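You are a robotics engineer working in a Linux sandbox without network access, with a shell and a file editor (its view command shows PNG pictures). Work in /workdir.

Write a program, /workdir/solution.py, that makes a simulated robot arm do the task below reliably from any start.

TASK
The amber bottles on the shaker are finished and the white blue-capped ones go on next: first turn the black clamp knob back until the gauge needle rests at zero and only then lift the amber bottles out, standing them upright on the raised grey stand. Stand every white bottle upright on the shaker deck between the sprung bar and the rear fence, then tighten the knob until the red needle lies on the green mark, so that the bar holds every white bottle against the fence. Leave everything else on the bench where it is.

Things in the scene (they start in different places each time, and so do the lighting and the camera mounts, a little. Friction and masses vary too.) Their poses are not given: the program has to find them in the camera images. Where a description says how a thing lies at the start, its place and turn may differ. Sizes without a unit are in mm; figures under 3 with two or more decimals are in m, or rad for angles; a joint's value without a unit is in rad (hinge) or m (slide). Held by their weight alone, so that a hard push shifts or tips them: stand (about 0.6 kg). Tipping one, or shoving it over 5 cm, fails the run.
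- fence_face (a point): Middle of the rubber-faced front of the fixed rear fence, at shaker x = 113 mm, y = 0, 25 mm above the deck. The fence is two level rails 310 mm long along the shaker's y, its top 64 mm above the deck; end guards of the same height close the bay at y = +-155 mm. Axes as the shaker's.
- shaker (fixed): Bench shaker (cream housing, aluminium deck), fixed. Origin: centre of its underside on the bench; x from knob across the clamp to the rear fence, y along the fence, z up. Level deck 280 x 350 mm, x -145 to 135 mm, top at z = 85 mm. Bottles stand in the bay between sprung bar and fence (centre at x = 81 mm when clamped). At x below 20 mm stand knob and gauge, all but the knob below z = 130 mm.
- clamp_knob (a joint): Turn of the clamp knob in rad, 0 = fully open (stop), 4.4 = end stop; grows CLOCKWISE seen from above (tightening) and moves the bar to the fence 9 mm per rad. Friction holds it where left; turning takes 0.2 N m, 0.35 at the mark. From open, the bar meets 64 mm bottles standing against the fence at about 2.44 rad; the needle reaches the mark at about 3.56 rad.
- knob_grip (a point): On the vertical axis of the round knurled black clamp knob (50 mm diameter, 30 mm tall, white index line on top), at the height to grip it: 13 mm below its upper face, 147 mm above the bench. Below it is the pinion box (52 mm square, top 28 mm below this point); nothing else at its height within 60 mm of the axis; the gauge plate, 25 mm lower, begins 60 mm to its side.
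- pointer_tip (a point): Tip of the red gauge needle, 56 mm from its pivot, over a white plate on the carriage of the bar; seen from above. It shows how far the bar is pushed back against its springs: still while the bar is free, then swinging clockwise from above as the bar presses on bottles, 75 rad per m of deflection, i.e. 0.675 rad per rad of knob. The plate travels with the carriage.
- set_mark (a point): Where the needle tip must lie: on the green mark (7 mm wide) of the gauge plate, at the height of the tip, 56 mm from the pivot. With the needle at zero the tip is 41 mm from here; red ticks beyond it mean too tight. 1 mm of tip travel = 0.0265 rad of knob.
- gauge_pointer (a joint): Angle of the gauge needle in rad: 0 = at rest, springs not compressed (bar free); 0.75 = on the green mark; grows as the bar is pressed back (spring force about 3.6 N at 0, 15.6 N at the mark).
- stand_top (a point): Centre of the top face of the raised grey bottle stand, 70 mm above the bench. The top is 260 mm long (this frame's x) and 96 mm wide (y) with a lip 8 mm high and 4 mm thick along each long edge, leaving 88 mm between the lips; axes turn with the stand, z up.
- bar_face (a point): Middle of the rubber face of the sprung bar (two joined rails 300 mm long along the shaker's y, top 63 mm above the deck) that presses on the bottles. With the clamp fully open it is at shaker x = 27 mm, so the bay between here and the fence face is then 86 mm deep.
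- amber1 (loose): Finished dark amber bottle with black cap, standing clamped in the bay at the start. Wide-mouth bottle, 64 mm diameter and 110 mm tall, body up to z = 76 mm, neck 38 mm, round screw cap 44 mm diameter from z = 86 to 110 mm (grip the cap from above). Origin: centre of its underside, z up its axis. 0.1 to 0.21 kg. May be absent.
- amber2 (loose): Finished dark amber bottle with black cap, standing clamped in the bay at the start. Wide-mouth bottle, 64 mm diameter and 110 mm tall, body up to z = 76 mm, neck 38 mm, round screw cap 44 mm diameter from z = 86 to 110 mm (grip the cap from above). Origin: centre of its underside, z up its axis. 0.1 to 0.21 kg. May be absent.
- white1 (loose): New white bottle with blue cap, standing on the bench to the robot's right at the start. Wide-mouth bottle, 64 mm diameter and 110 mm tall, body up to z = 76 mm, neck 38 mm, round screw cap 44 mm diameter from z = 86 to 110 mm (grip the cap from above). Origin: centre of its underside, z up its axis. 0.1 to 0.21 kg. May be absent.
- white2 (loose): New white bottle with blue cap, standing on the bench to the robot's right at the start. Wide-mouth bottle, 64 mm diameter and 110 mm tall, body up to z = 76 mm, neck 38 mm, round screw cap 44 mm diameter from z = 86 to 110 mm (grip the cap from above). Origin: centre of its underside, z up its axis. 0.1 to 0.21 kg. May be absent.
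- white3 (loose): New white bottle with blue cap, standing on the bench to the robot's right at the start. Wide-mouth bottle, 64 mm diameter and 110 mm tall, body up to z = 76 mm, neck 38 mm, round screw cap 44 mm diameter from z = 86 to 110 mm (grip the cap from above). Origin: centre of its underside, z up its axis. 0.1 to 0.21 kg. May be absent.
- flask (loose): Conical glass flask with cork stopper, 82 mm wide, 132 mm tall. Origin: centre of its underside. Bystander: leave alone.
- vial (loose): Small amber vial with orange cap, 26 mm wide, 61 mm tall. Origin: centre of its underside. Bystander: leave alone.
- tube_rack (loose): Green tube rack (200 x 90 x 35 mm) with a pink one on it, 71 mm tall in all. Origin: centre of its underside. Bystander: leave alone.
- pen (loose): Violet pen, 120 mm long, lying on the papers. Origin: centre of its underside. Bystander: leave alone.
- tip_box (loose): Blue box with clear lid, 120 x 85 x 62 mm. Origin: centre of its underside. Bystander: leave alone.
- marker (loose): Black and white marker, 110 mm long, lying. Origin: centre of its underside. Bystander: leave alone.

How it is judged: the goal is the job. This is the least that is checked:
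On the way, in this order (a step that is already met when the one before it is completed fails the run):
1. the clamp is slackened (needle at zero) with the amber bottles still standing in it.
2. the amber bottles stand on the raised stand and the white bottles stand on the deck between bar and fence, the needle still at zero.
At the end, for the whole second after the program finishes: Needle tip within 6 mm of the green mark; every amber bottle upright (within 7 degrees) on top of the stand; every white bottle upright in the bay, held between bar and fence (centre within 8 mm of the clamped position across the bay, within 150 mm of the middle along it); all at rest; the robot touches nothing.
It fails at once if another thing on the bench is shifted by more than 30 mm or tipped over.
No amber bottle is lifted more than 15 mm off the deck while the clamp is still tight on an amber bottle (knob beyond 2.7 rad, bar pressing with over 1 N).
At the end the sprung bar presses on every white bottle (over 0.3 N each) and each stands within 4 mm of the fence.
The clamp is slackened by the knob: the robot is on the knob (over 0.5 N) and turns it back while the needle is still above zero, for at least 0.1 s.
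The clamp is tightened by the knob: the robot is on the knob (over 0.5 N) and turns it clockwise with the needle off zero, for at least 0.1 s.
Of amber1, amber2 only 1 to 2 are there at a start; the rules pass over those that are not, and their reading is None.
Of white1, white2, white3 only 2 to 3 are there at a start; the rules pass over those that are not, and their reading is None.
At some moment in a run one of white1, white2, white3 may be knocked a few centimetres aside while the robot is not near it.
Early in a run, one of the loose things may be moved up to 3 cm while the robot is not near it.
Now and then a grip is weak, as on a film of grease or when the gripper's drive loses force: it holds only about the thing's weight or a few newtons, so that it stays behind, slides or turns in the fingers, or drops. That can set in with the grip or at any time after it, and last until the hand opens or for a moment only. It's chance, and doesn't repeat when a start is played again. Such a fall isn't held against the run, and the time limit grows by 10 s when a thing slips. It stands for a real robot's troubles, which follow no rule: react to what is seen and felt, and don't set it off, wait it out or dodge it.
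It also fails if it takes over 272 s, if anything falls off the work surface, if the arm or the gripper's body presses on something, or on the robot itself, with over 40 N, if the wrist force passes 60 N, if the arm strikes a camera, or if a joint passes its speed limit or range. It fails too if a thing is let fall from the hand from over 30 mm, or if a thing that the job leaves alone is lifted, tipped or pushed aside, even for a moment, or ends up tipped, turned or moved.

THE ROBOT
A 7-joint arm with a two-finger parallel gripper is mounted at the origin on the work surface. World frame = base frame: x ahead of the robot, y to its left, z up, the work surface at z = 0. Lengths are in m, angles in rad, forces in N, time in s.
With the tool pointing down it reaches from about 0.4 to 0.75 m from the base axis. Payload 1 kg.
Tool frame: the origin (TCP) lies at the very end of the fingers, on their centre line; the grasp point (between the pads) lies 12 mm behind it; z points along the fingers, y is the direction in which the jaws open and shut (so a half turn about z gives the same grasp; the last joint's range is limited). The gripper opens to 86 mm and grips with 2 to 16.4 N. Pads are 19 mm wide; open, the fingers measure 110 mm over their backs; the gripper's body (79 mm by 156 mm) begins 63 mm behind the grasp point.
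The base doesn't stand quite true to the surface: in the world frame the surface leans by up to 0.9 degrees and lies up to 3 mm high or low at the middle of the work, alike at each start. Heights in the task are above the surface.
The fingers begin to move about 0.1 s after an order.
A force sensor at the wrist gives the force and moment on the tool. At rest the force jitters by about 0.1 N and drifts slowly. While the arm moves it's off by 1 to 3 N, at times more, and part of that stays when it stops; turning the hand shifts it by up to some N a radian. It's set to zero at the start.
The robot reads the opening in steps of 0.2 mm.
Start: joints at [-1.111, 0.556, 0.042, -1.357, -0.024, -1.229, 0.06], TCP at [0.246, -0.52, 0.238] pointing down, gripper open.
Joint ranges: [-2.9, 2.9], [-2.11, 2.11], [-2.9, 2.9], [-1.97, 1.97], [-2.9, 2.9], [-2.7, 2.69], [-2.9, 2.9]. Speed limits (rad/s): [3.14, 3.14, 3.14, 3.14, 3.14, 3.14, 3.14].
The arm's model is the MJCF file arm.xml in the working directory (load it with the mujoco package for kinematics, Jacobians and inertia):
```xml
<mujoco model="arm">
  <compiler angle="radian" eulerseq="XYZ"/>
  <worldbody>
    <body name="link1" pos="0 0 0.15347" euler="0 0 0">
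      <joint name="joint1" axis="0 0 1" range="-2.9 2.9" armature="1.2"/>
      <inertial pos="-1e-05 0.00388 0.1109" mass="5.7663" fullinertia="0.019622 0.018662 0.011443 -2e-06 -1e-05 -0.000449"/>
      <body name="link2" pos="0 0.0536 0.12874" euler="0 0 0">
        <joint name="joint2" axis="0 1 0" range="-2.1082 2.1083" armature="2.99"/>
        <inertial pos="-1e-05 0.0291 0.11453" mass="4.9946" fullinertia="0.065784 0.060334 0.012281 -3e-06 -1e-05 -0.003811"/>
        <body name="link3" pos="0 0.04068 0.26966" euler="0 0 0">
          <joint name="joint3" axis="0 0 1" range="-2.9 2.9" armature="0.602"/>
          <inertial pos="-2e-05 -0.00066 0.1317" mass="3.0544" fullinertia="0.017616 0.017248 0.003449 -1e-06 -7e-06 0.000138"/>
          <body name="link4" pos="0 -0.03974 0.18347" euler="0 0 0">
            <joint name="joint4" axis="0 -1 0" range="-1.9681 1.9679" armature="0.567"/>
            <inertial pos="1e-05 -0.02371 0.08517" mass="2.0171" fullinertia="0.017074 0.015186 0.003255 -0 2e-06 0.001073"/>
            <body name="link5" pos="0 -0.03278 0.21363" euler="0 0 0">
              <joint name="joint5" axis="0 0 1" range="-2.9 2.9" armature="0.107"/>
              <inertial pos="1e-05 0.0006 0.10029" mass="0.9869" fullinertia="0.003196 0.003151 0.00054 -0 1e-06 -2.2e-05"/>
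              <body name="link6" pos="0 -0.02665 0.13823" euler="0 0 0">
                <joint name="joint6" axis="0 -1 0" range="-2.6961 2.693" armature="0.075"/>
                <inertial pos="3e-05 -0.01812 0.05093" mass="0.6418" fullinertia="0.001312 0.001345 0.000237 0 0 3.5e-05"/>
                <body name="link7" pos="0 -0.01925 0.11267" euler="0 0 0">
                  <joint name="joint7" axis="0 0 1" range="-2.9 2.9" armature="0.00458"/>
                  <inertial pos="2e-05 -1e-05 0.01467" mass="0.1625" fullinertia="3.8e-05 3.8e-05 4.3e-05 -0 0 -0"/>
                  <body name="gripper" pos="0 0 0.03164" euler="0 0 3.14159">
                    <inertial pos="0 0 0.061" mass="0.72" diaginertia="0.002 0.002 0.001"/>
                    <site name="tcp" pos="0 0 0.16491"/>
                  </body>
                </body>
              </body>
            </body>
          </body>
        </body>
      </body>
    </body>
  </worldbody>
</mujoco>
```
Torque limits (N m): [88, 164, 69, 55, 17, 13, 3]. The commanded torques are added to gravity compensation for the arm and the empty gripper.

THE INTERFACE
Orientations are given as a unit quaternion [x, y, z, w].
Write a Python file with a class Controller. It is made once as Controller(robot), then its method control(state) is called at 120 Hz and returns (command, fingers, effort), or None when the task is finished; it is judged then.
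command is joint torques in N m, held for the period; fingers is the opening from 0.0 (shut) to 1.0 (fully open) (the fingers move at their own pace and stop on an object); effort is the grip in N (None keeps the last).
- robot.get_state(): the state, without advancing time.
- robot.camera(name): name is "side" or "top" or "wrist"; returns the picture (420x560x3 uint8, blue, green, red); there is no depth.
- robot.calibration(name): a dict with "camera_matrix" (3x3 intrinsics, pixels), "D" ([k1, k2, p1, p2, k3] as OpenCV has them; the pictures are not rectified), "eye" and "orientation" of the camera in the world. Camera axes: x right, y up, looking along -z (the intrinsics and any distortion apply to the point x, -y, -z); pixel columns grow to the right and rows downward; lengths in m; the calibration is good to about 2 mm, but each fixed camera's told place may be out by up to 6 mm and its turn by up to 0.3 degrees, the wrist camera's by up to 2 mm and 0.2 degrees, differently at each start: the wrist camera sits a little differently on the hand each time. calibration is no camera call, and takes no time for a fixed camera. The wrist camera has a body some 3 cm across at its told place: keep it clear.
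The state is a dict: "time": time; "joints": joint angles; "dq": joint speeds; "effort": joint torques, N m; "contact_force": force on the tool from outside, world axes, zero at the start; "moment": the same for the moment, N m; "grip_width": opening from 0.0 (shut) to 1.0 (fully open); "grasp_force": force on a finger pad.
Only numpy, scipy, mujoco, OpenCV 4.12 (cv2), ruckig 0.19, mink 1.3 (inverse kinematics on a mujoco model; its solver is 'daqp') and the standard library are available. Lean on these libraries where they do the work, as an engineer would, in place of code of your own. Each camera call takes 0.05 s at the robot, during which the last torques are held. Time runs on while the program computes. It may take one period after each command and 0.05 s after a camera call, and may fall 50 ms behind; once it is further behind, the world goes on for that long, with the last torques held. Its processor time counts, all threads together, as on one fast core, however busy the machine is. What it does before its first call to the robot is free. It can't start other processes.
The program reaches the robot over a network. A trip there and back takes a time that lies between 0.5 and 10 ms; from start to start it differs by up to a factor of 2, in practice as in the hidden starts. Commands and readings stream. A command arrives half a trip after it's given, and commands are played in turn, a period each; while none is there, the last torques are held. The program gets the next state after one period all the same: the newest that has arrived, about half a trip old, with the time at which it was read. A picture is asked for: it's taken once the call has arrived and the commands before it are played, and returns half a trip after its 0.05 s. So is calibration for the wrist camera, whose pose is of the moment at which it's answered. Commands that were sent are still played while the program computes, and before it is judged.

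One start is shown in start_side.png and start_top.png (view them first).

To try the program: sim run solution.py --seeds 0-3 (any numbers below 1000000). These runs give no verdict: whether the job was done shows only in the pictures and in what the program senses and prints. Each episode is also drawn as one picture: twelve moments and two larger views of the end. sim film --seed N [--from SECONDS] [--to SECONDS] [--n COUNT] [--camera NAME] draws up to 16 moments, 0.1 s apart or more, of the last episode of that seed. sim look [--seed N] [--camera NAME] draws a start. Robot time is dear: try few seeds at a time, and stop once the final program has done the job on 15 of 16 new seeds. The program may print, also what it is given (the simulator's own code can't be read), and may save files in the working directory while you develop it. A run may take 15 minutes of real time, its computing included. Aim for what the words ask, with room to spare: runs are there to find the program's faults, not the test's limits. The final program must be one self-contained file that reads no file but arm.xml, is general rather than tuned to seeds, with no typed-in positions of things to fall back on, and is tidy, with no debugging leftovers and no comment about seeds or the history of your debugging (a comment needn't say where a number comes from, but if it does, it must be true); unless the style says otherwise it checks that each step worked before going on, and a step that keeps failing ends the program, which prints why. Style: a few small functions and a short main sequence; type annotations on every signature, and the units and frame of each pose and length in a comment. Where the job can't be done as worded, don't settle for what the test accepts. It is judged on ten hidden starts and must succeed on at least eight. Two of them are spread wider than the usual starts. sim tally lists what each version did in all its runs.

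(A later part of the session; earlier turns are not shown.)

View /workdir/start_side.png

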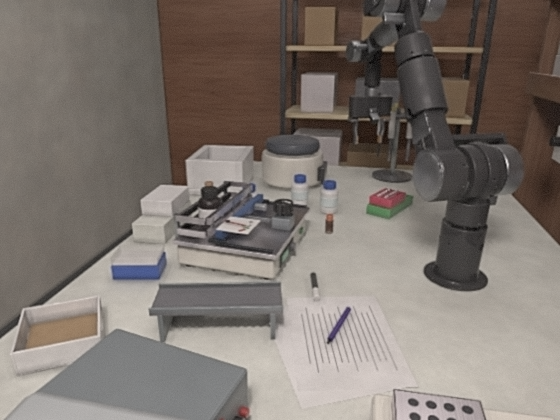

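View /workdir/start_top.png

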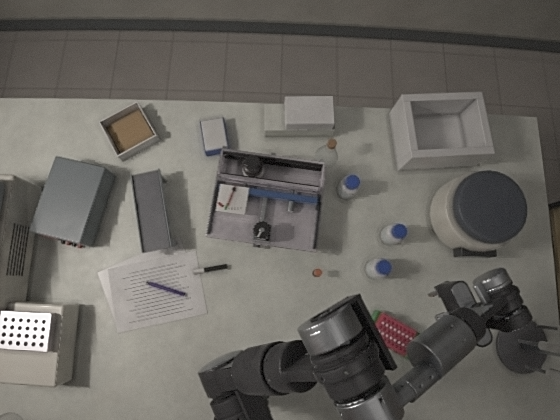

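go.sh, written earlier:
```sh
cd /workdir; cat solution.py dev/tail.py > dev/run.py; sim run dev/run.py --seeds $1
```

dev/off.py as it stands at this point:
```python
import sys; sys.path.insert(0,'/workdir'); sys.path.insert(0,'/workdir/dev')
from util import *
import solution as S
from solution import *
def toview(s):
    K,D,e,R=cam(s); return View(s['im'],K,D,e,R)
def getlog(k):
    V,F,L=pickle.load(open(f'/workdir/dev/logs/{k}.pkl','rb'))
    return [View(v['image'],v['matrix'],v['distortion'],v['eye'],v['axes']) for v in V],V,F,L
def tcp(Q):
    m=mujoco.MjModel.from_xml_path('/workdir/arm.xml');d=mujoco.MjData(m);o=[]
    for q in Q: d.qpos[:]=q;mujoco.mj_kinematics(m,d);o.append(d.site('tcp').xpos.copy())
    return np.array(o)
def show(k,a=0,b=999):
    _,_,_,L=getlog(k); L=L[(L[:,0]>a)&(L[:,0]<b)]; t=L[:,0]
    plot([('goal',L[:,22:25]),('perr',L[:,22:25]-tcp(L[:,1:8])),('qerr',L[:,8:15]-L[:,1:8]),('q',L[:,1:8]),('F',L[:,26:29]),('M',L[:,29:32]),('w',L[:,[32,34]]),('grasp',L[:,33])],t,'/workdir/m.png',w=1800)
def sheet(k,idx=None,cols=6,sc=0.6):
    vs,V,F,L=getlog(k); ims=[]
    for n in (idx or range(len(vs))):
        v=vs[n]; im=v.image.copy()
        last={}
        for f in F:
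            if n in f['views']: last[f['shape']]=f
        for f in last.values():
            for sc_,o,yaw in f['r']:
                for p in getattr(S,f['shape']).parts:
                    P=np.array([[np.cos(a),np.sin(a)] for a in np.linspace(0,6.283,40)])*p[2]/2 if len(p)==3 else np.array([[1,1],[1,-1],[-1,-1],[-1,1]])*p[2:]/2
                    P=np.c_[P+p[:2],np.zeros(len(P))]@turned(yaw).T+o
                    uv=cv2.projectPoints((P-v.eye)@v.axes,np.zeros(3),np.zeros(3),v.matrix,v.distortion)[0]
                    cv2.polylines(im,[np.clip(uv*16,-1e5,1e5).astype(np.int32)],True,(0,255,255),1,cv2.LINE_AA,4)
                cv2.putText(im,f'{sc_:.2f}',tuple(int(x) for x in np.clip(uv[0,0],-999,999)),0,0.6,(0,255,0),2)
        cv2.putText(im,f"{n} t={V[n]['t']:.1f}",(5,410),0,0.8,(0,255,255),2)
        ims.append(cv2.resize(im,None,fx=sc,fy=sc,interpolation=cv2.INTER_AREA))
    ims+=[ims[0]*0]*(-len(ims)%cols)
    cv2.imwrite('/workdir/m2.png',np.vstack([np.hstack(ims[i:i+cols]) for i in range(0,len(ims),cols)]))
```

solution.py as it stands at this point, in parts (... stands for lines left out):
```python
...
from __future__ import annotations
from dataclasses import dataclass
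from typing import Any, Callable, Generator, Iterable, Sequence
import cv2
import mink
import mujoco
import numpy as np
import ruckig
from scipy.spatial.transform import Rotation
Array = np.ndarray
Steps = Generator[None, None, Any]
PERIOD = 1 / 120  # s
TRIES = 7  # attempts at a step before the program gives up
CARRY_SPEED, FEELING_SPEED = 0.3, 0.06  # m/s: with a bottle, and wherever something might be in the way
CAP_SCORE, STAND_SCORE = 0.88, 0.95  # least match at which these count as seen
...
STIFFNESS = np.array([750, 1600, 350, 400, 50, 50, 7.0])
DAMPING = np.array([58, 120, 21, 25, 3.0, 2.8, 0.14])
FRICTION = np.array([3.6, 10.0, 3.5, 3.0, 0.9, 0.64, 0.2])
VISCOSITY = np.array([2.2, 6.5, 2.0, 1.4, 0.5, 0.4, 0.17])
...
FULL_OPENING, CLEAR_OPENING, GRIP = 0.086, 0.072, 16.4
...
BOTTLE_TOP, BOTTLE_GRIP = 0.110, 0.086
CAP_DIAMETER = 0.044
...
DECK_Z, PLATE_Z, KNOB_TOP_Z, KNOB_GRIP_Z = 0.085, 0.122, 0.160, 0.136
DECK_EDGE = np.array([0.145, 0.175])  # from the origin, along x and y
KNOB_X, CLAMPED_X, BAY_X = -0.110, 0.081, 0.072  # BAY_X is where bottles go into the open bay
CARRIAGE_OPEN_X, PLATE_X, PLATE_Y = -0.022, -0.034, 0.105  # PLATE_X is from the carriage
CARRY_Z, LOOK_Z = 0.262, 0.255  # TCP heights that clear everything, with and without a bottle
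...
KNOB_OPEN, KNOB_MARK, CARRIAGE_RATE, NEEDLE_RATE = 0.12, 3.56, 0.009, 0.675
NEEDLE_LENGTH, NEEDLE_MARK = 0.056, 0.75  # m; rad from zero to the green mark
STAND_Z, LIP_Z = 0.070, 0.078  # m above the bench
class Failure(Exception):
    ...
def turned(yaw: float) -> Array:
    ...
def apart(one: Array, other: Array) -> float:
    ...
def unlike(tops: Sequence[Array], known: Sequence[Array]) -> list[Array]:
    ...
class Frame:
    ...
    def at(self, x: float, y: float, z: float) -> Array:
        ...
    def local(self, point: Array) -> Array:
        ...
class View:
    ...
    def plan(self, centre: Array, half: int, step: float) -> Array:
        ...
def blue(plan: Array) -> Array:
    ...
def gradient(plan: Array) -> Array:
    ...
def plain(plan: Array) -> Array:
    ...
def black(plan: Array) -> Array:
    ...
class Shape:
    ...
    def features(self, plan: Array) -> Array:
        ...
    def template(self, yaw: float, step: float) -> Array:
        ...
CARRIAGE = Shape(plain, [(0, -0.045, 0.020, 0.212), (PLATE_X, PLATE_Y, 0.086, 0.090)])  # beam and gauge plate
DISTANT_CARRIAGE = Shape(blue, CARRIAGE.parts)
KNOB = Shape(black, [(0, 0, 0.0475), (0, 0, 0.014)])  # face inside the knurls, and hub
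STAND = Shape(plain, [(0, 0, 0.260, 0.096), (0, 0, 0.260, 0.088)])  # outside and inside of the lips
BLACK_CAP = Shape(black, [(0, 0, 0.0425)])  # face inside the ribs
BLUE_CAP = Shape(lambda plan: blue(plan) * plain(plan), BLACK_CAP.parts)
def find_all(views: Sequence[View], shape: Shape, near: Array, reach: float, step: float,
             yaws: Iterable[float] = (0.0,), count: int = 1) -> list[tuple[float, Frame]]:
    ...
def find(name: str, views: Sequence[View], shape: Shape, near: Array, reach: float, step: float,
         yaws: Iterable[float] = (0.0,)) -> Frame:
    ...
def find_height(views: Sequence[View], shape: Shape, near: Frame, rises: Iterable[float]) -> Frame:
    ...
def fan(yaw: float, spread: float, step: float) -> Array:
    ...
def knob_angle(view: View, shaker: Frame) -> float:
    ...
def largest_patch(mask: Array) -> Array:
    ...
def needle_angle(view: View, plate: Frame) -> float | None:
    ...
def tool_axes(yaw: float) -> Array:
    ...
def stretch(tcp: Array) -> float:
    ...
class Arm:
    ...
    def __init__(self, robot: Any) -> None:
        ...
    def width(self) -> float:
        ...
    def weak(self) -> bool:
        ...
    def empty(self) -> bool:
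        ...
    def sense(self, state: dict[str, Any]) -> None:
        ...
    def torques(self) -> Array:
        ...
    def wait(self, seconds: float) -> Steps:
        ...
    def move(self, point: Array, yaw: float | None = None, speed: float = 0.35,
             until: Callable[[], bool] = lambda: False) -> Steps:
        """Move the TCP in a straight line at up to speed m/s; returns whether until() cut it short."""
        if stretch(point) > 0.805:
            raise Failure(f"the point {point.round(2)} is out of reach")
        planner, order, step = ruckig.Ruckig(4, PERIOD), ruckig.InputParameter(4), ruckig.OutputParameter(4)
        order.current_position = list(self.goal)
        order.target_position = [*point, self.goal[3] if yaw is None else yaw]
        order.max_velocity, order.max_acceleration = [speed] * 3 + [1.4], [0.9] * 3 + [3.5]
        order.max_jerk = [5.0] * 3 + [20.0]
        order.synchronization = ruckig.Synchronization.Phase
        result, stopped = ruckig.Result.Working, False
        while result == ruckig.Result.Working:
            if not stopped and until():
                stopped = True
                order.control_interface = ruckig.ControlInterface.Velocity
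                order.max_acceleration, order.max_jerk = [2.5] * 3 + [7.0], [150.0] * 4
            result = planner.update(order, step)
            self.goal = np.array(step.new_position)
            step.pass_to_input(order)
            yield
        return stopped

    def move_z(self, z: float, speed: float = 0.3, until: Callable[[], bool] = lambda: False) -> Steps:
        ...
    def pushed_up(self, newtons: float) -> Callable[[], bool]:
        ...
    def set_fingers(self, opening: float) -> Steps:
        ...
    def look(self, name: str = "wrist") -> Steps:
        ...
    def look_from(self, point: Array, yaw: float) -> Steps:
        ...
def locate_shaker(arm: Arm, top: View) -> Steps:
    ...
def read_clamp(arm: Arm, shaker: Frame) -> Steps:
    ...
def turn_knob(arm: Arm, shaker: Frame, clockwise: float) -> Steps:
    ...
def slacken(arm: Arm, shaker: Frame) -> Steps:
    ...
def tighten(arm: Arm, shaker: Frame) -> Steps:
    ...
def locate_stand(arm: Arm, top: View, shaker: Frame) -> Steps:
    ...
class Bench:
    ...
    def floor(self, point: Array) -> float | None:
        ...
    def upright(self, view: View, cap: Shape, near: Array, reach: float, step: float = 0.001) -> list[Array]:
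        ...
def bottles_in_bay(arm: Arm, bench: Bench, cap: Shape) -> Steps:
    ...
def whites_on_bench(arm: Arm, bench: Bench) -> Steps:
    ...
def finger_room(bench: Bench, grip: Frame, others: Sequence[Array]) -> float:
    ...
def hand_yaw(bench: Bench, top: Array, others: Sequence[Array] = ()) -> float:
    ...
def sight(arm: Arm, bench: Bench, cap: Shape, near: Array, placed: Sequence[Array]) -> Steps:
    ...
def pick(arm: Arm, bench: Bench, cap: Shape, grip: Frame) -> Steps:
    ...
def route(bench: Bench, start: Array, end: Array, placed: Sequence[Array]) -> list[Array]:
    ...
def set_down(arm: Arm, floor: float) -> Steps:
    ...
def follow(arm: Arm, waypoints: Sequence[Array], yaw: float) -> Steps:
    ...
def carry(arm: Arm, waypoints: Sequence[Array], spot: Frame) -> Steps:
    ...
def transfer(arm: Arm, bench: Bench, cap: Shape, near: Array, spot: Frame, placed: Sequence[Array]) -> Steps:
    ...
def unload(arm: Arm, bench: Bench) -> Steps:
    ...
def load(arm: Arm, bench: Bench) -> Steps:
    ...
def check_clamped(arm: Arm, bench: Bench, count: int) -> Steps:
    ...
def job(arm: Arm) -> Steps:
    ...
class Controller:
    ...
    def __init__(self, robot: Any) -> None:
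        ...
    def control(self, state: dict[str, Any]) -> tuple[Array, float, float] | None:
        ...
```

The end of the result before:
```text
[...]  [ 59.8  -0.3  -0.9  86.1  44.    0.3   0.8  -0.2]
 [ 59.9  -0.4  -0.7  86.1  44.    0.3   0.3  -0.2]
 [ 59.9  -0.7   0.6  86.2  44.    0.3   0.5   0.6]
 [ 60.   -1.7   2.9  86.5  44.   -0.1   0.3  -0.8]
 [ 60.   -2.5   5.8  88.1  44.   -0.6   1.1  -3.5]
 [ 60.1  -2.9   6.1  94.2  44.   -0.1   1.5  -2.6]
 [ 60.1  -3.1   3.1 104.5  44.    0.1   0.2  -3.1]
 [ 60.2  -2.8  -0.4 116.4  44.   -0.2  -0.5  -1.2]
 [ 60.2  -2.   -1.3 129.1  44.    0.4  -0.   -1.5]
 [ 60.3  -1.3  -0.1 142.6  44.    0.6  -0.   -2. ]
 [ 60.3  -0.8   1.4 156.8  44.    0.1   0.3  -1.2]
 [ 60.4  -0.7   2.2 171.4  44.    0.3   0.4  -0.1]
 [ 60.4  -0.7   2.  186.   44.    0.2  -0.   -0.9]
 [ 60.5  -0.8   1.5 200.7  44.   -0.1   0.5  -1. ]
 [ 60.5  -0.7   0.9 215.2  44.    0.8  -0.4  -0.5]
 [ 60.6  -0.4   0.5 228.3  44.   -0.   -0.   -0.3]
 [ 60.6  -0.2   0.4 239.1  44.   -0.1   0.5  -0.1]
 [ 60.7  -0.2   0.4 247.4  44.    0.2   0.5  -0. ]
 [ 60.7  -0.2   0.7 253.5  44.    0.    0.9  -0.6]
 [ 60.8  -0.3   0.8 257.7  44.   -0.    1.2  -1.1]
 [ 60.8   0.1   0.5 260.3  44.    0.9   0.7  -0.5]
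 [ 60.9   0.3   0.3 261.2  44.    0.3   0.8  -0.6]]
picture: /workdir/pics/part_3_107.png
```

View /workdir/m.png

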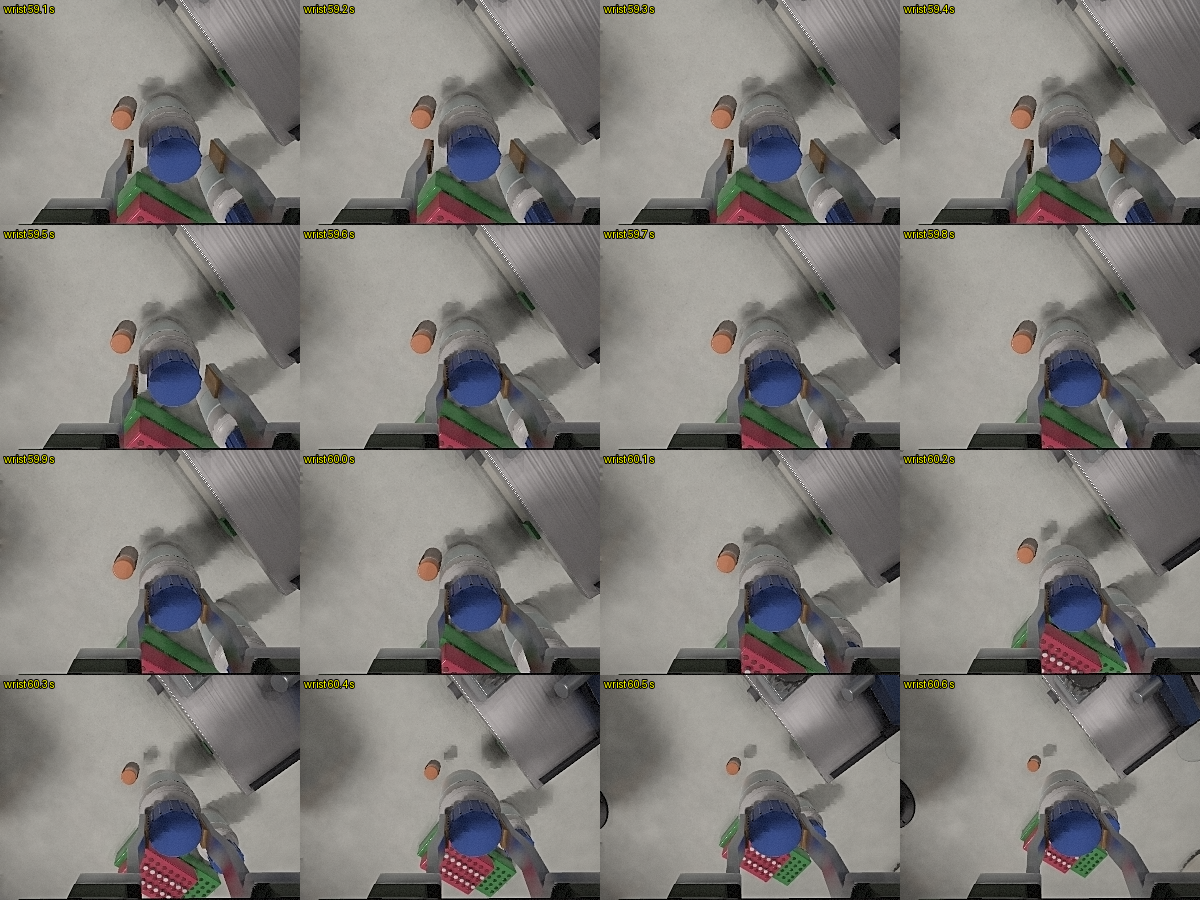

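```bash
cd /workdir/dev; cat > swerve.py <<'E'
from off import *
import re,sys
out=[]
for k in re.findall(r'log (\d+)',''.join(open(f).read() for f in sys.argv[1:])):
    L=getlog(int(k))[3].astype(float);held=(L[:,33]>1)&(abs(L[:,32]-0.044)<0.002)
    for i in np.where(held[1:]&~held[:-1])[0]:
        if L[i,24]>0.1 or not held[i+2:i+130].all(): continue
        A=L[i+20:i+260];P=tcp(A[:,1:8]);n=np.argmax(P[:,2]-P[0,2]>0.075)
        if n: out.append((round(np.hypot(*P[0,:2]),3),round(np.linalg.norm(P[:n,:2]-P[0,:2],axis=1).max()*1000,1)))
print([(float(a),float(b)) for a,b in sorted(set(out))])
E
python swerve.py b1.txt b2.txt
cat > plant.py <<'E'
from off import *
import os,collections; os.chdir('/workdir')
def trial(xy,reset,speed,delay=2,scale=1.0,ki=None):
    m=mujoco.MjModel.from_xml_path('arm.xml');m.opt.gravity[:]=0;m.opt.timestep=1/960;m.opt.noslip_iterations=5
    m.dof_frictionloss[:]=scale*np.array([3.85,10.5,3.75,3.15,1.0,0.68,0.216]);m.dof_damping[:]=[2.25,6.5,2,1.38,0.54,0.4,0.17];m.dof_solimp[:,:2]=0.99;m.dof_solref[:,0]=0.004
    d=mujoco.MjData(m);d.qpos[:]=[-1.111,0.556,0.042,-1.357,-0.024,-1.229,0.06]
    st=lambda:dict(joints=d.qpos.copy(),dq=d.qvel.copy())
    class R:
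        get_state=staticmethod(st)
        def calibration(s,n): return dict(eye=np.array([0.301,-0.583,0.373]))
    a=Arm(R());Q=collections.deque([np.zeros(7)]*delay)
    def run(g):
        P=[]
        for _ in g:
            a.state=st();Q.append(a.torques());d.qfrc_applied[:]=Q.popleft();mujoco.mj_step(m,d,8)
            s=d.site('tcp');P.append(s.xpos+s.xmat.reshape(3,3)[:,2]*0.05)
        return np.array(P)
    run(a.move(np.array([*xy,0.255]),np.arctan2(xy[1],xy[0])+1.6));run(a.move_z(0.15));run(a.wait(0.25));a.resting=True;run(a.wait(0.2));a.resting=False
    run(a.move_z(0.087,0.06));run(a.wait(0.75))
    if reset: a.integral[:]=0
    P=run(a.move_z(0.263,speed) if speed==0.3 else a.move_z(0.165,speed));n=np.argmax(P[:,2]-P[0,2]>0.07)
    return round(float(np.linalg.norm(P[:n,:2]-P[0,:2],axis=1).max()*1000),1)
if __name__=='__main__':
  for reset in (0,1):
    for speed in (0.3,0.1,0.06):
        print(reset,speed,[[trial(xy,reset,speed,dl) for dl in (2,3)] for xy in ((0.378,-0.2),(0.33,-0.25),(0.42,-0.22),(0.45,-0.3),(0.6,-0.3))])
E
python plant.py
```

```text
[(0.428, 7.8), (0.475, 3.9), (0.48, 3.4), (0.494, 2.4), (0.507, 1.4), (0.507, 1.6), (0.507, 2.0), (0.526, 2.5), (0.531, 3.1), (0.554, 3.2), (0.554, 3.4), (0.563, 2.5), (0.563, 3.0), (0.573, 2.8), (0.582, 2.4), (0.582, 3.0), (0.582, 3.2), (0.588, 2.7), (0.603, 3.4), (0.613, 3.7), (0.638, 3.1), (0.638, 3.4), (0.65, 2.7), (0.655, 3.5), (0.66, 3.0), (0.661, 3.1), (0.703, 3.3), (0.716, 3.1), (0.718, 3.6), (0.721, 3.5), (0.723, 3.1)]
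0 0.3 [[7.2, 7.9], [7.1, 8.0], [3.1, 4.2], [0.9, 1.9], [1.1, 2.2]]
0 0.1 [[7.2, 7.9], [7.1, 8.0], [3.1, 4.2], [1.1, 2.5], [1.4, 2.9]]
0 0.06 [[7.2, 7.9], [7.1, 8.0], [3.1, 4.2], [0.9, 2.4], [1.3, 2.8]]
1 0.3 [[2.5, 3.2], [2.4, 3.0], [1.8, 2.4], [0.8, 1.7], [0.9, 1.9]]
1 0.1 [[2.5, 3.7], [2.4, 3.5], [2.1, 2.9], [1.1, 2.3], [1.2, 2.5]]
1 0.06 [[2.5, 3.0], [2.4, 2.9], [1.8, 2.5], [0.9, 2.1], [1.1, 2.3]]
```

```bash
cd /workdir; cp solution.py dev/v11.py; python - <<'E'
s=open('solution.py').read()
a="        planner, order, step = ruckig"
assert s.count(a)==1
s=s.replace(a,"        self.integral[:] = 0  # what it built up against friction would make a move in a new direction swerve\n"+a)
open('solution.py','w').write(s)
E
bash dev/go.sh 107 > dev/b3.txt; grep -v printed dev/b3.txt; (cd dev; python swerve.py b3.txt); sim tally | tail -1
```

```text
seed 107: ran (119.52 s, 4.66 s of it while the program computed)
  peaks (forces smoothed over 0.04 s; joint_speed as a share of its limit): {'wrist_N': 5.4, 'joint_speed': 0.58}
    [10.4] [ 0.5992 -0.0862  0.0015] 0.06 [-0.0008  0.0012  0.    ]
    [12.6] knob at 3.39 rad, needle at 0.62 rad
    [23.6] knob at 0.13 rad, needle at -0.01 rad
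    [31.4]   bay [[79.4, -95.5]]
    [33.0]   sight [ 0. -1.] shaker [ 79.3 -96.5 195. ] n 0
    [37.2] the grip has weakened during the lift
    [38.0]   carry 0.9s dz=5.0 w=43.8 h=0.263 WEAK -0.01..0.85 min 13.0 
    [40.9]   sight [-1.  0.] shaker [ 78.3 -96.4 195. ] n 0
    [40.9] the bottle is not in its place: trying again
    [51.5]   carry 6.3s dz=1.2 w=44.0 h=0.263  
    [53.9]   sight [ 0. -1.] shaker [-77.9 316.6 180. ] n 0
    [53.9] amber bottle 1 stands on the stand
    [58.5]   bay []
    [62.2]   sight [-1.  4.] shaker [-227.4 -101.   110. ] n 1
    [73.4]   carry 7.0s dz=-2.9 w=44.0 h=0.263  
    [75.9]   sight [-1.  0.] shaker [ 71.  102.1 195. ] n 0
    [75.9] white bottle 1 stands in the bay
    [79.6]   sight [-1.  3.] shaker [-220.7 -222.6  110. ] n 0
    [90.5]   carry 6.6s dz=-2.9 w=44.0 h=0.263  
    [93.1]   sight [1. 0.] shaker [ 73.   -0.1 195. ] n 0
    [93.1] white bottle 2 stands in the bay
    [96.9] knob at 0.18 rad, needle at -0.00 rad
    [108.0] knob at 3.50 rad, needle at 0.69 rad
    [114.3] knob at 3.57 rad, needle at 0.74 rad
    [118.0]   bay [[82.1, 102.4], [81.0, 0.5]]
    [118.0] done
    log 284228
seed 107 drawn, picture: /workdir/pics/film_61_107.png
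1 run
[(0.428, 2.9), (0.507, 1.2)]
The program as it stands hasn't run.
```

```bash
cd /workdir; sim tally | grep 'version 12'; md5sum solution.py; sim run solution.py --seeds 300-307 > dev/f3.txt; grep -v -e printed -e 'stands' -e drawn dev/f3.txt
```

```text
version 12, dev/run.py: 1 runs, on seeds 107; peak wrist force 5 N, highest fall 0 mm, largest shift of a thing to be left alone 0 mm
212d31d347fe3e7c034debb63c599619  solution.py
seed 300: ran (141.45 s, 6.36 s of it while the program computed)
  peaks (forces smoothed over 0.04 s; joint_speed as a share of its limit): {'wrist_N': 5.78, 'joint_speed': 0.52}
    knob at 3.51 rad, needle at 0.70 rad
    knob at 0.12 rad, needle at -0.00 rad
    knob at 0.12 rad, needle at -0.01 rad
    knob at 3.56 rad, needle at 0.74 rad
    done
seed 301: ran (95.22 s, 6.2 s of it while the program computed)
  peaks (forces smoothed over 0.04 s; joint_speed as a share of its limit): {'wrist_N': 5.3, 'joint_speed': 0.52}
    knob at 3.35 rad, needle at 0.61 rad
    knob at 0.14 rad, needle at 0.02 rad
    the bottle or a neighbour has moved
    the bottle is not in its place: trying again
    the bottle or a neighbour has moved
    the bottle is not in its place: trying again
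    the bottle or a neighbour has moved
    the bottle is not in its place: trying again
    the bottle or a neighbour has moved
    the bottle is not in its place: trying again
    the bottle or a neighbour has moved
    stopped: a bottle is no longer to be seen standing upright
seed 302: ran (107.82 s, 5.83 s of it while the program computed)
  peaks (forces smoothed over 0.04 s; joint_speed as a share of its limit): {'wrist_N': 5.67, 'joint_speed': 0.51}
    knob at 3.59 rad, needle at 0.77 rad
    knob at 0.15 rad, needle at -0.01 rad
    knob at 0.15 rad, needle at -0.01 rad
    knob at 3.50 rad, needle at 0.72 rad
    done
seed 303: ran (132.02 s, 5.64 s of it while the program computed)
  peaks (forces smoothed over 0.04 s; joint_speed as a share of its limit): {'wrist_N': 4.77, 'joint_speed': 0.57}
    knob at 3.37 rad, needle at 0.63 rad
    knob at 0.21 rad, needle at -0.01 rad
    knob at 0.19 rad, needle at -0.02 rad
    knob at 3.47 rad, needle at 0.70 rad
    knob at 3.54 rad, needle at 0.74 rad
    done
seed 304: ran (137.43 s, 4.74 s of it while the program computed)
  peaks (forces smoothed over 0.04 s; joint_speed as a share of its limit): {'wrist_N': 6.6, 'joint_speed': 0.57}
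    knob at 3.43 rad, needle at 0.65 rad
    knob at 0.17 rad, needle at -0.01 rad
    the grip has weakened during the lift
    the bottle is not in its place: trying again
    knob at 0.19 rad, needle at -0.01 rad
    knob at 3.49 rad, needle at 0.69 rad
    knob at 3.52 rad, needle at 0.74 rad
    done
seed 305: ran (105.06 s, 4.13 s of it while the program computed)
  peaks (forces smoothed over 0.04 s; joint_speed as a share of its limit): {'wrist_N': 6.32, 'joint_speed': 0.52}
    knob at 3.42 rad, needle at 0.61 rad
    knob at 0.07 rad, needle at -0.00 rad
    knob at 0.03 rad, needle at -0.00 rad
    knob at 3.59 rad, needle at 0.78 rad
    done
seed 306: ran (136.77 s, 4.41 s of it while the program computed)
  peaks (forces smoothed over 0.04 s; joint_speed as a share of its limit): {'wrist_N': 5.75, 'joint_speed': 0.52}
    knob at 3.35 rad, needle at 0.60 rad
    knob at 0.14 rad, needle at -0.02 rad
    the grip has weakened during the lift
    the bottle is not in its place: trying again
    knob at 0.15 rad, needle at -0.02 rad
    knob at 3.51 rad, needle at 0.71 rad
    knob at 3.52 rad, needle at 0.74 rad
    done
seed 307: ran (122.47 s, 4.44 s of it while the program computed)
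  peaks (forces smoothed over 0.04 s; joint_speed as a share of its limit): {'wrist_N': 5.32, 'joint_speed': 0.51}
    knob at 3.44 rad, needle at 0.64 rad
    knob at 0.10 rad, needle at -0.00 rad
    knob at 0.10 rad, needle at -0.00 rad
    knob at 3.56 rad, needle at 0.75 rad
    done
8 run
```

```bash
cd /workdir; md5sum solution.py; sed -n '/seed 301: ran/,/stopped/p' dev/f3.txt | head -8; bash dev/go.sh 301 > dev/b4.txt; grep -v printed dev/b4.txt; cd dev; python - <<'E'
from off import *
import re
k=int(re.findall(r'log (\d+)',open('b4.txt').read())[0]);vs,V,F,L=getlog(k)
for f in F:
    if 'CAP' in f['shape'] and f['r'][0][0]>0.55: print(round(f['t'],1),f['shape'],f['views'],f['reach'],f['near'].round(3),[(round(s,2),o[:2].round(3).tolist()) for s,o,y in f['r'] if s>0.55])
idx=list(range(8,min(len(vs),24)));ims=[]
for n in idx:
    im=vs[n].image.copy();cv2.putText(im,f"{n} t={V[n]['t']:.1f}",(5,410),0,0.8,(0,255,255),2);ims.append(cv2.resize(im,None,fx=0.8,fy=0.8,interpolation=cv2.INTER_AREA))
ims+=[ims[0]*0]*(-len(ims)%4)
cv2.imwrite('../m.png',np.vstack([np.hstack(ims[i:i+4]) for i in range(0,len(ims),4)]))
E
```

View /workdir/m.png

```text
212d31d347fe3e7c034debb63c599619  solution.py
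seed 301: ran (95.22 s, 6.2 s of it while the program computed)
  peaks (forces smoothed over 0.04 s; joint_speed as a share of its limit): {'wrist_N': 5.3, 'joint_speed': 0.52}
  printed:
    knob at 3.35 rad, needle at 0.61 rad
    knob at 0.14 rad, needle at 0.02 rad
    amber bottle 1 stands on the stand
    the bottle or a neighbour has moved
    the bottle is not in its place: trying again
seed 301: ran (70.59 s, 3.85 s of it while the program computed)
  peaks (forces smoothed over 0.04 s; joint_speed as a share of its limit): {'wrist_N': 5.06, 'joint_speed': 0.52}
    [10.3] [ 0.5567 -0.0582  0.003 ] 0.103 [0.0003 0.0018 0.    ]
    [13.0] knob at 3.37 rad, needle at 0.61 rad
    [23.9] knob at 0.14 rad, needle at 0.02 rad
    [30.9]   bay [[82.1, 55.8], [82.0, -76.0]]
    [33.0]   sight [1. 4.] shaker [ 83.5  59.7 195. ] n 0
    [42.7]   carry 5.8s dz=0.8 w=44.0 h=0.265  
    [45.2]   sight [ 1. -2.] shaker [-46.4 376.4 180. ] n 0
    [45.2] amber bottle 1 stands on the stand
    [49.7]   bay [[82.0, -76.0]]
    [51.6]   sight [2. 4.] shaker [ 84.4 -72.2 195. ] n 0
    [53.5] the bottle or a neighbour has moved
    [53.5]   PICK REFUSED [ 0.6481 -0.1213  0.238   1.6738] 0.07202525134440028
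    [57.9]   sight [-3.  2.] shaker [ 81.6 -69.9 195. ] n 0
    [57.9] the bottle is not in its place: trying again
    [59.7] the bottle or a neighbour has moved
    [59.7]   PICK REFUSED [ 0.6451 -0.1193  0.238   1.6738] 0.07202525134440028
    [69.1] stopped: a bottle is no longer to be seen standing upright
    log 286129
seed 301 drawn, picture: /workdir/pics/film_70_301.png
1 run
28.5 BLACK_CAP [8] 0.058 [0.62  0.034 0.113] [(0.64, [0.626, -0.013])]
28.5 BLACK_CAP [8] 0.058 [0.62  0.034 0.183] [(1.26, [0.633, 0.005])]
28.5 BLACK_CAP [8] 0.058 [0.62  0.034 0.198] [(1.59, [0.633, 0.006])]
29.7 BLACK_CAP [9] 0.058 [ 0.628 -0.051  0.183] [(0.72, [0.641, -0.108]), (0.71, [0.626, -0.004])]
29.7 BLACK_CAP [9] 0.058 [ 0.628 -0.051  0.198] [(1.02, [0.632, 0.006]), (0.76, [0.641, -0.106])]
30.9 BLACK_CAP [10] 0.058 [ 0.637 -0.135  0.183] [(1.05, [0.645, -0.123])]
30.9 BLACK_CAP [10] 0.058 [ 0.637 -0.135  0.198] [(1.33, [0.646, -0.125])]
33.0 BLACK_CAP [11] 0.15 [0.633 0.006 0.113] [(0.66, [0.502, -0.017])]
33.0 BLACK_CAP [11] 0.15 [0.633 0.006 0.183] [(0.92, [0.632, 0.009]), (0.71, [0.646, -0.132])]
33.0 BLACK_CAP [11] 0.15 [0.633 0.006 0.198] [(0.91, [0.634, 0.01]), (0.62, [0.642, -0.083])]
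34.8 BLACK_CAP [12] 0.004 [0.634 0.01  0.198] [(0.82, [0.632, 0.007])]
34.8 BLACK_CAP [12] 0.09 [0.634 0.01  0.113] [(0.66, [0.644, -0.021]), (0.56, [0.551, 0.076])]
34.8 BLACK_CAP [12] 0.09 [0.634 0.01  0.183] [(0.99, [0.634, 0.001]), (0.57, [0.632, -0.056]), (0.57, [0.576, -0.077]), (0.55, [0.62, 0.086])]
34.8 BLACK_CAP [12] 0.09 [0.634 0.01  0.198] [(0.82, [0.632, 0.007]), (0.72, [0.635, -0.073]), (0.65, [0.617, 0.079]), (0.59, [0.577, -0.064])]
45.2 BLACK_CAP [13] 0.15 [0.471 0.313 0.113] [(0.64, [0.577, 0.37]), (0.63, [0.419, 0.292]), (0.61, [0.61, 0.289]), (0.61, [0.484, 0.304])]
45.2 BLACK_CAP [13] 0.15 [0.471 0.313 0.183] [(1.21, [0.472, 0.311]), (0.66, [0.547, 0.358]), (0.62, [0.573, 0.3]), (0.56, [0.436, 0.209])]
45.2 BLACK_CAP [13] 0.15 [0.471 0.313 0.198] [(1.17, [0.474, 0.314]), (0.61, [0.438, 0.215]), (0.61, [0.565, 0.302]), (0.6, [0.54, 0.357]), (0.59, [0.611, 0.166])]
48.5 BLACK_CAP [15] 0.058 [ 0.628 -0.051  0.183] [(0.62, [0.641, -0.109])]
48.5 BLACK_CAP [15] 0.058 [ 0.628 -0.051  0.198] [(0.74, [0.64, -0.107])]
49.7 BLACK_CAP [16] 0.058 [ 0.637 -0.135  0.183] [(1.01, [0.645, -0.123])]
49.7 BLACK_CAP [16] 0.058 [ 0.637 -0.135  0.198] [(1.27, [0.646, -0.125])]
51.6 BLACK_CAP [17] 0.15 [ 0.646 -0.125  0.113] [(0.68, [0.51, -0.092]), (0.57, [0.519, -0.192]), (0.56, [0.634, -0.112]), (0.55, [0.613, -0.264])]
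51.6 BLACK_CAP [17] 0.15 [ 0.646 -0.125  0.183] [(0.82, [0.646, -0.123]), (0.64, [0.545, -0.172]), (0.64, [0.528, -0.243]), (0.61, [0.76, -0.184]), (0.58, [0.534, -0.044])]
51.6 BLACK_CAP [17] 0.15 [ 0.646 -0.125  0.198] [(0.93, [0.648, -0.121]), (0.65, [0.551, -0.168]), (0.6, [0.53, -0.219]), (0.57, [0.754, -0.179]), (0.56, [0.543, -0.088])]
55.5 BLACK_CAP [19] 0.15 [ 0.648 -0.121  0.113] [(0.65, [0.51, -0.087]), (0.57, [0.569, -0.249]), (0.57, [0.518, -0.193]), (0.56, [0.64, -0.11])]
55.5 BLACK_CAP [19] 0.15 [ 0.648 -0.121  0.183] [(0.76, [0.647, -0.117]), (0.6, [0.528, -0.241]), (0.6, [0.545, -0.171]), (0.57, [0.536, -0.042]), (0.57, [0.763, -0.185])]
55.5 BLACK_CAP [19] 0.15 [ 0.648 -0.121  0.198] [(0.75, [0.652, -0.124]), (0.64, [0.551, -0.166]), (0.61, [0.534, -0.226]), (0.55, [0.756, -0.179])]
56.7 BLACK_CAP [20] 0.15 [ 0.648 -0.121  0.113] [(0.84, [0.502, -0.02]), (0.64, [0.558, -0.238]), (0.62, [0.51, -0.088]), (0.58, [0.637, -0.149])]
56.7 BLACK_CAP [20] 0.15 [ 0.648 -0.121  0.183] [(1.32, [0.645, -0.128]), (0.88, [0.528, -0.027]), (0.78, [0.518, -0.225]), (0.64, [0.721, -0.242]), (0.58, [0.505, -0.163])]
56.7 BLACK_CAP [20] 0.15 [ 0.648 -0.121  0.198] [(1.34, [0.645, -0.125]), (0.77, [0.534, -0.028]), (0.75, [0.524, -0.214]), (0.6, [0.623, -0.072]), (0.6, [0.514, -0.156])]
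57.9 BLACK_CAP [21] 0.15 [ 0.645 -0.125  0.113] [(0.72, [0.509, -0.093]), (0.57, [0.633, -0.113]), (0.57, [0.569, -0.25])]
57.9 BLACK_CAP [21] 0.15 [ 0.645 -0.125  0.183] [(0.83, [0.647, -0.119]), (0.65, [0.527, -0.243]), (0.63, [0.545, -0.172]), (0.6, [0.534, -0.045]), (0.6, [0.756, -0.122])]
57.9 BLACK_CAP [21] 0.15 [ 0.645 -0.125  0.198] [(0.93, [0.645, -0.119]), (0.66, [0.551, -0.167]), (0.64, [0.528, -0.22]), (0.58, [0.748, -0.125]), (0.55, [0.543, -0.048])]
61.7 BLACK_CAP [23] 0.15 [ 0.645 -0.119  0.113] [(0.66, [0.51, -0.094]), (0.65, [0.568, -0.249])]
61.7 BLACK_CAP [23] 0.15 [ 0.645 -0.119  0.183] [(0.75, [0.645, -0.116]), (0.64, [0.526, -0.237]), (0.6, [0.757, -0.12]), (0.59, [0.759, -0.181]), (0.59, [0.535, -0.043])]
61.7 BLACK_CAP [23] 0.15 [ 0.645 -0.119  0.198] [(0.8, [0.64, -0.126]), (0.64, [0.529, -0.218]), (0.6, [0.751, -0.121]), (0.6, [0.55, -0.166]), (0.58, [0.651, 0.031])]
63.0 BLACK_CAP [24] 0.15 [ 0.645 -0.119  0.113] [(0.79, [0.502, -0.02]), (0.66, [0.51, -0.088]), (0.62, [0.556, -0.236])]
63.0 BLACK_CAP [24] 0.15 [ 0.645 -0.119  0.183] [(1.3, [0.645, -0.128]), (0.88, [0.527, -0.027]), (0.73, [0.516, -0.225]), (0.59, [0.719, -0.242]), (0.57, [0.76, -0.102])]
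63.0 BLACK_CAP [24] 0.15 [ 0.645 -0.119  0.198] [(1.21, [0.645, -0.125]), (0.76, [0.534, -0.028]), (0.72, [0.524, -0.217]), (0.65, [0.718, -0.22]), (0.59, [0.622, -0.069])]
64.2 BLACK_CAP [25] 0.15 [ 0.645 -0.125  0.113] [(0.67, [0.509, -0.094]), (0.6, [0.495, -0.275]), (0.58, [0.568, -0.25]), (0.57, [0.518, -0.193])]
64.2 BLACK_CAP [25] 0.15 [ 0.645 -0.125  0.183] [(0.84, [0.648, -0.119]), (0.63, [0.527, -0.243]), (0.62, [0.545, -0.172]), (0.62, [0.533, -0.045]), (0.6, [0.76, -0.184])]
64.2 BLACK_CAP [25] 0.15 [ 0.645 -0.125  0.198] [(0.88, [0.648, -0.121]), (0.66, [0.551, -0.167]), (0.6, [0.529, -0.22]), (0.57, [0.542, -0.049]), (0.56, [0.748, -0.126])]
65.4 BLACK_CAP [26] 0.15 [ 0.645 -0.125  0.113] [(0.82, [0.495, -0.022]), (0.65, [0.51, -0.088]), (0.6, [0.555, -0.236])]
65.4 BLACK_CAP [26] 0.15 [ 0.645 -0.125  0.183] [(1.25, [0.645, -0.128]), (0.87, [0.527, -0.028]), (0.72, [0.516, -0.227]), (0.65, [0.723, -0.235]), (0.59, [0.76, -0.105])]
65.4 BLACK_CAP [26] 0.15 [ 0.645 -0.125  0.198] [(1.23, [0.645, -0.125]), (0.75, [0.533, -0.029]), (0.73, [0.718, -0.227]), (0.69, [0.523, -0.219]), (0.58, [0.755, -0.104])]
66.6 BLACK_CAP [27] 0.15 [ 0.645 -0.125  0.113] [(0.69, [0.51, -0.093]), (0.6, [0.633, -0.113]), (0.58, [0.495, -0.275]), (0.57, [0.568, -0.25])]
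66.6 BLACK_CAP [27] 0.15 [ 0.645 -0.125  0.183] [(0.82, [0.643, -0.117]), (0.63, [0.527, -0.243]), (0.62, [0.545, -0.172]), (0.61, [0.533, -0.045]), (0.61, [0.757, -0.122])]
66.6 BLACK_CAP [27] 0.15 [ 0.645 -0.125  0.198] [(0.86, [0.646, -0.119]), (0.64, [0.551, -0.167]), (0.59, [0.543, -0.048]), (0.59, [0.529, -0.22]), (0.57, [0.751, -0.123])]
67.9 BLACK_CAP [28] 0.15 [ 0.645 -0.125  0.113] [(0.77, [0.495, -0.022]), (0.65, [0.51, -0.088]), (0.6, [0.555, -0.236])]
67.9 BLACK_CAP [28] 0.15 [ 0.645 -0.125  0.183] [(1.28, [0.645, -0.128]), (0.84, [0.527, -0.028]), (0.71, [0.516, -0.227]), (0.66, [0.723, -0.235]), (0.59, [0.76, -0.106])]
67.9 BLACK_CAP [28] 0.15 [ 0.645 -0.125  0.198] [(1.23, [0.646, -0.124]), (0.75, [0.532, -0.028]), (0.73, [0.718, -0.227]), (0.66, [0.523, -0.215]), (0.58, [0.754, -0.103])]
69.1 BLACK_CAP [29] 0.15 [ 0.646 -0.124  0.113] [(0.69, [0.51, -0.094]), (0.6, [0.519, -0.193]), (0.56, [0.633, -0.113]), (0.55, [0.564, -0.242])]
69.1 BLACK_CAP [29] 0.15 [ 0.646 -0.124  0.183] [(0.82, [0.647, -0.118]), (0.63, [0.545, -0.172]), (0.63, [0.528, -0.242]), (0.59, [0.76, -0.183]), (0.58, [0.757, -0.122])]
69.1 BLACK_CAP [29] 0.15 [ 0.646 -0.124  0.198] [(0.86, [0.645, -0.118]), (0.65, [0.551, -0.167]), (0.65, [0.531, -0.219]), (0.58, [0.753, -0.178]), (0.56, [0.652, 0.024])]
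```

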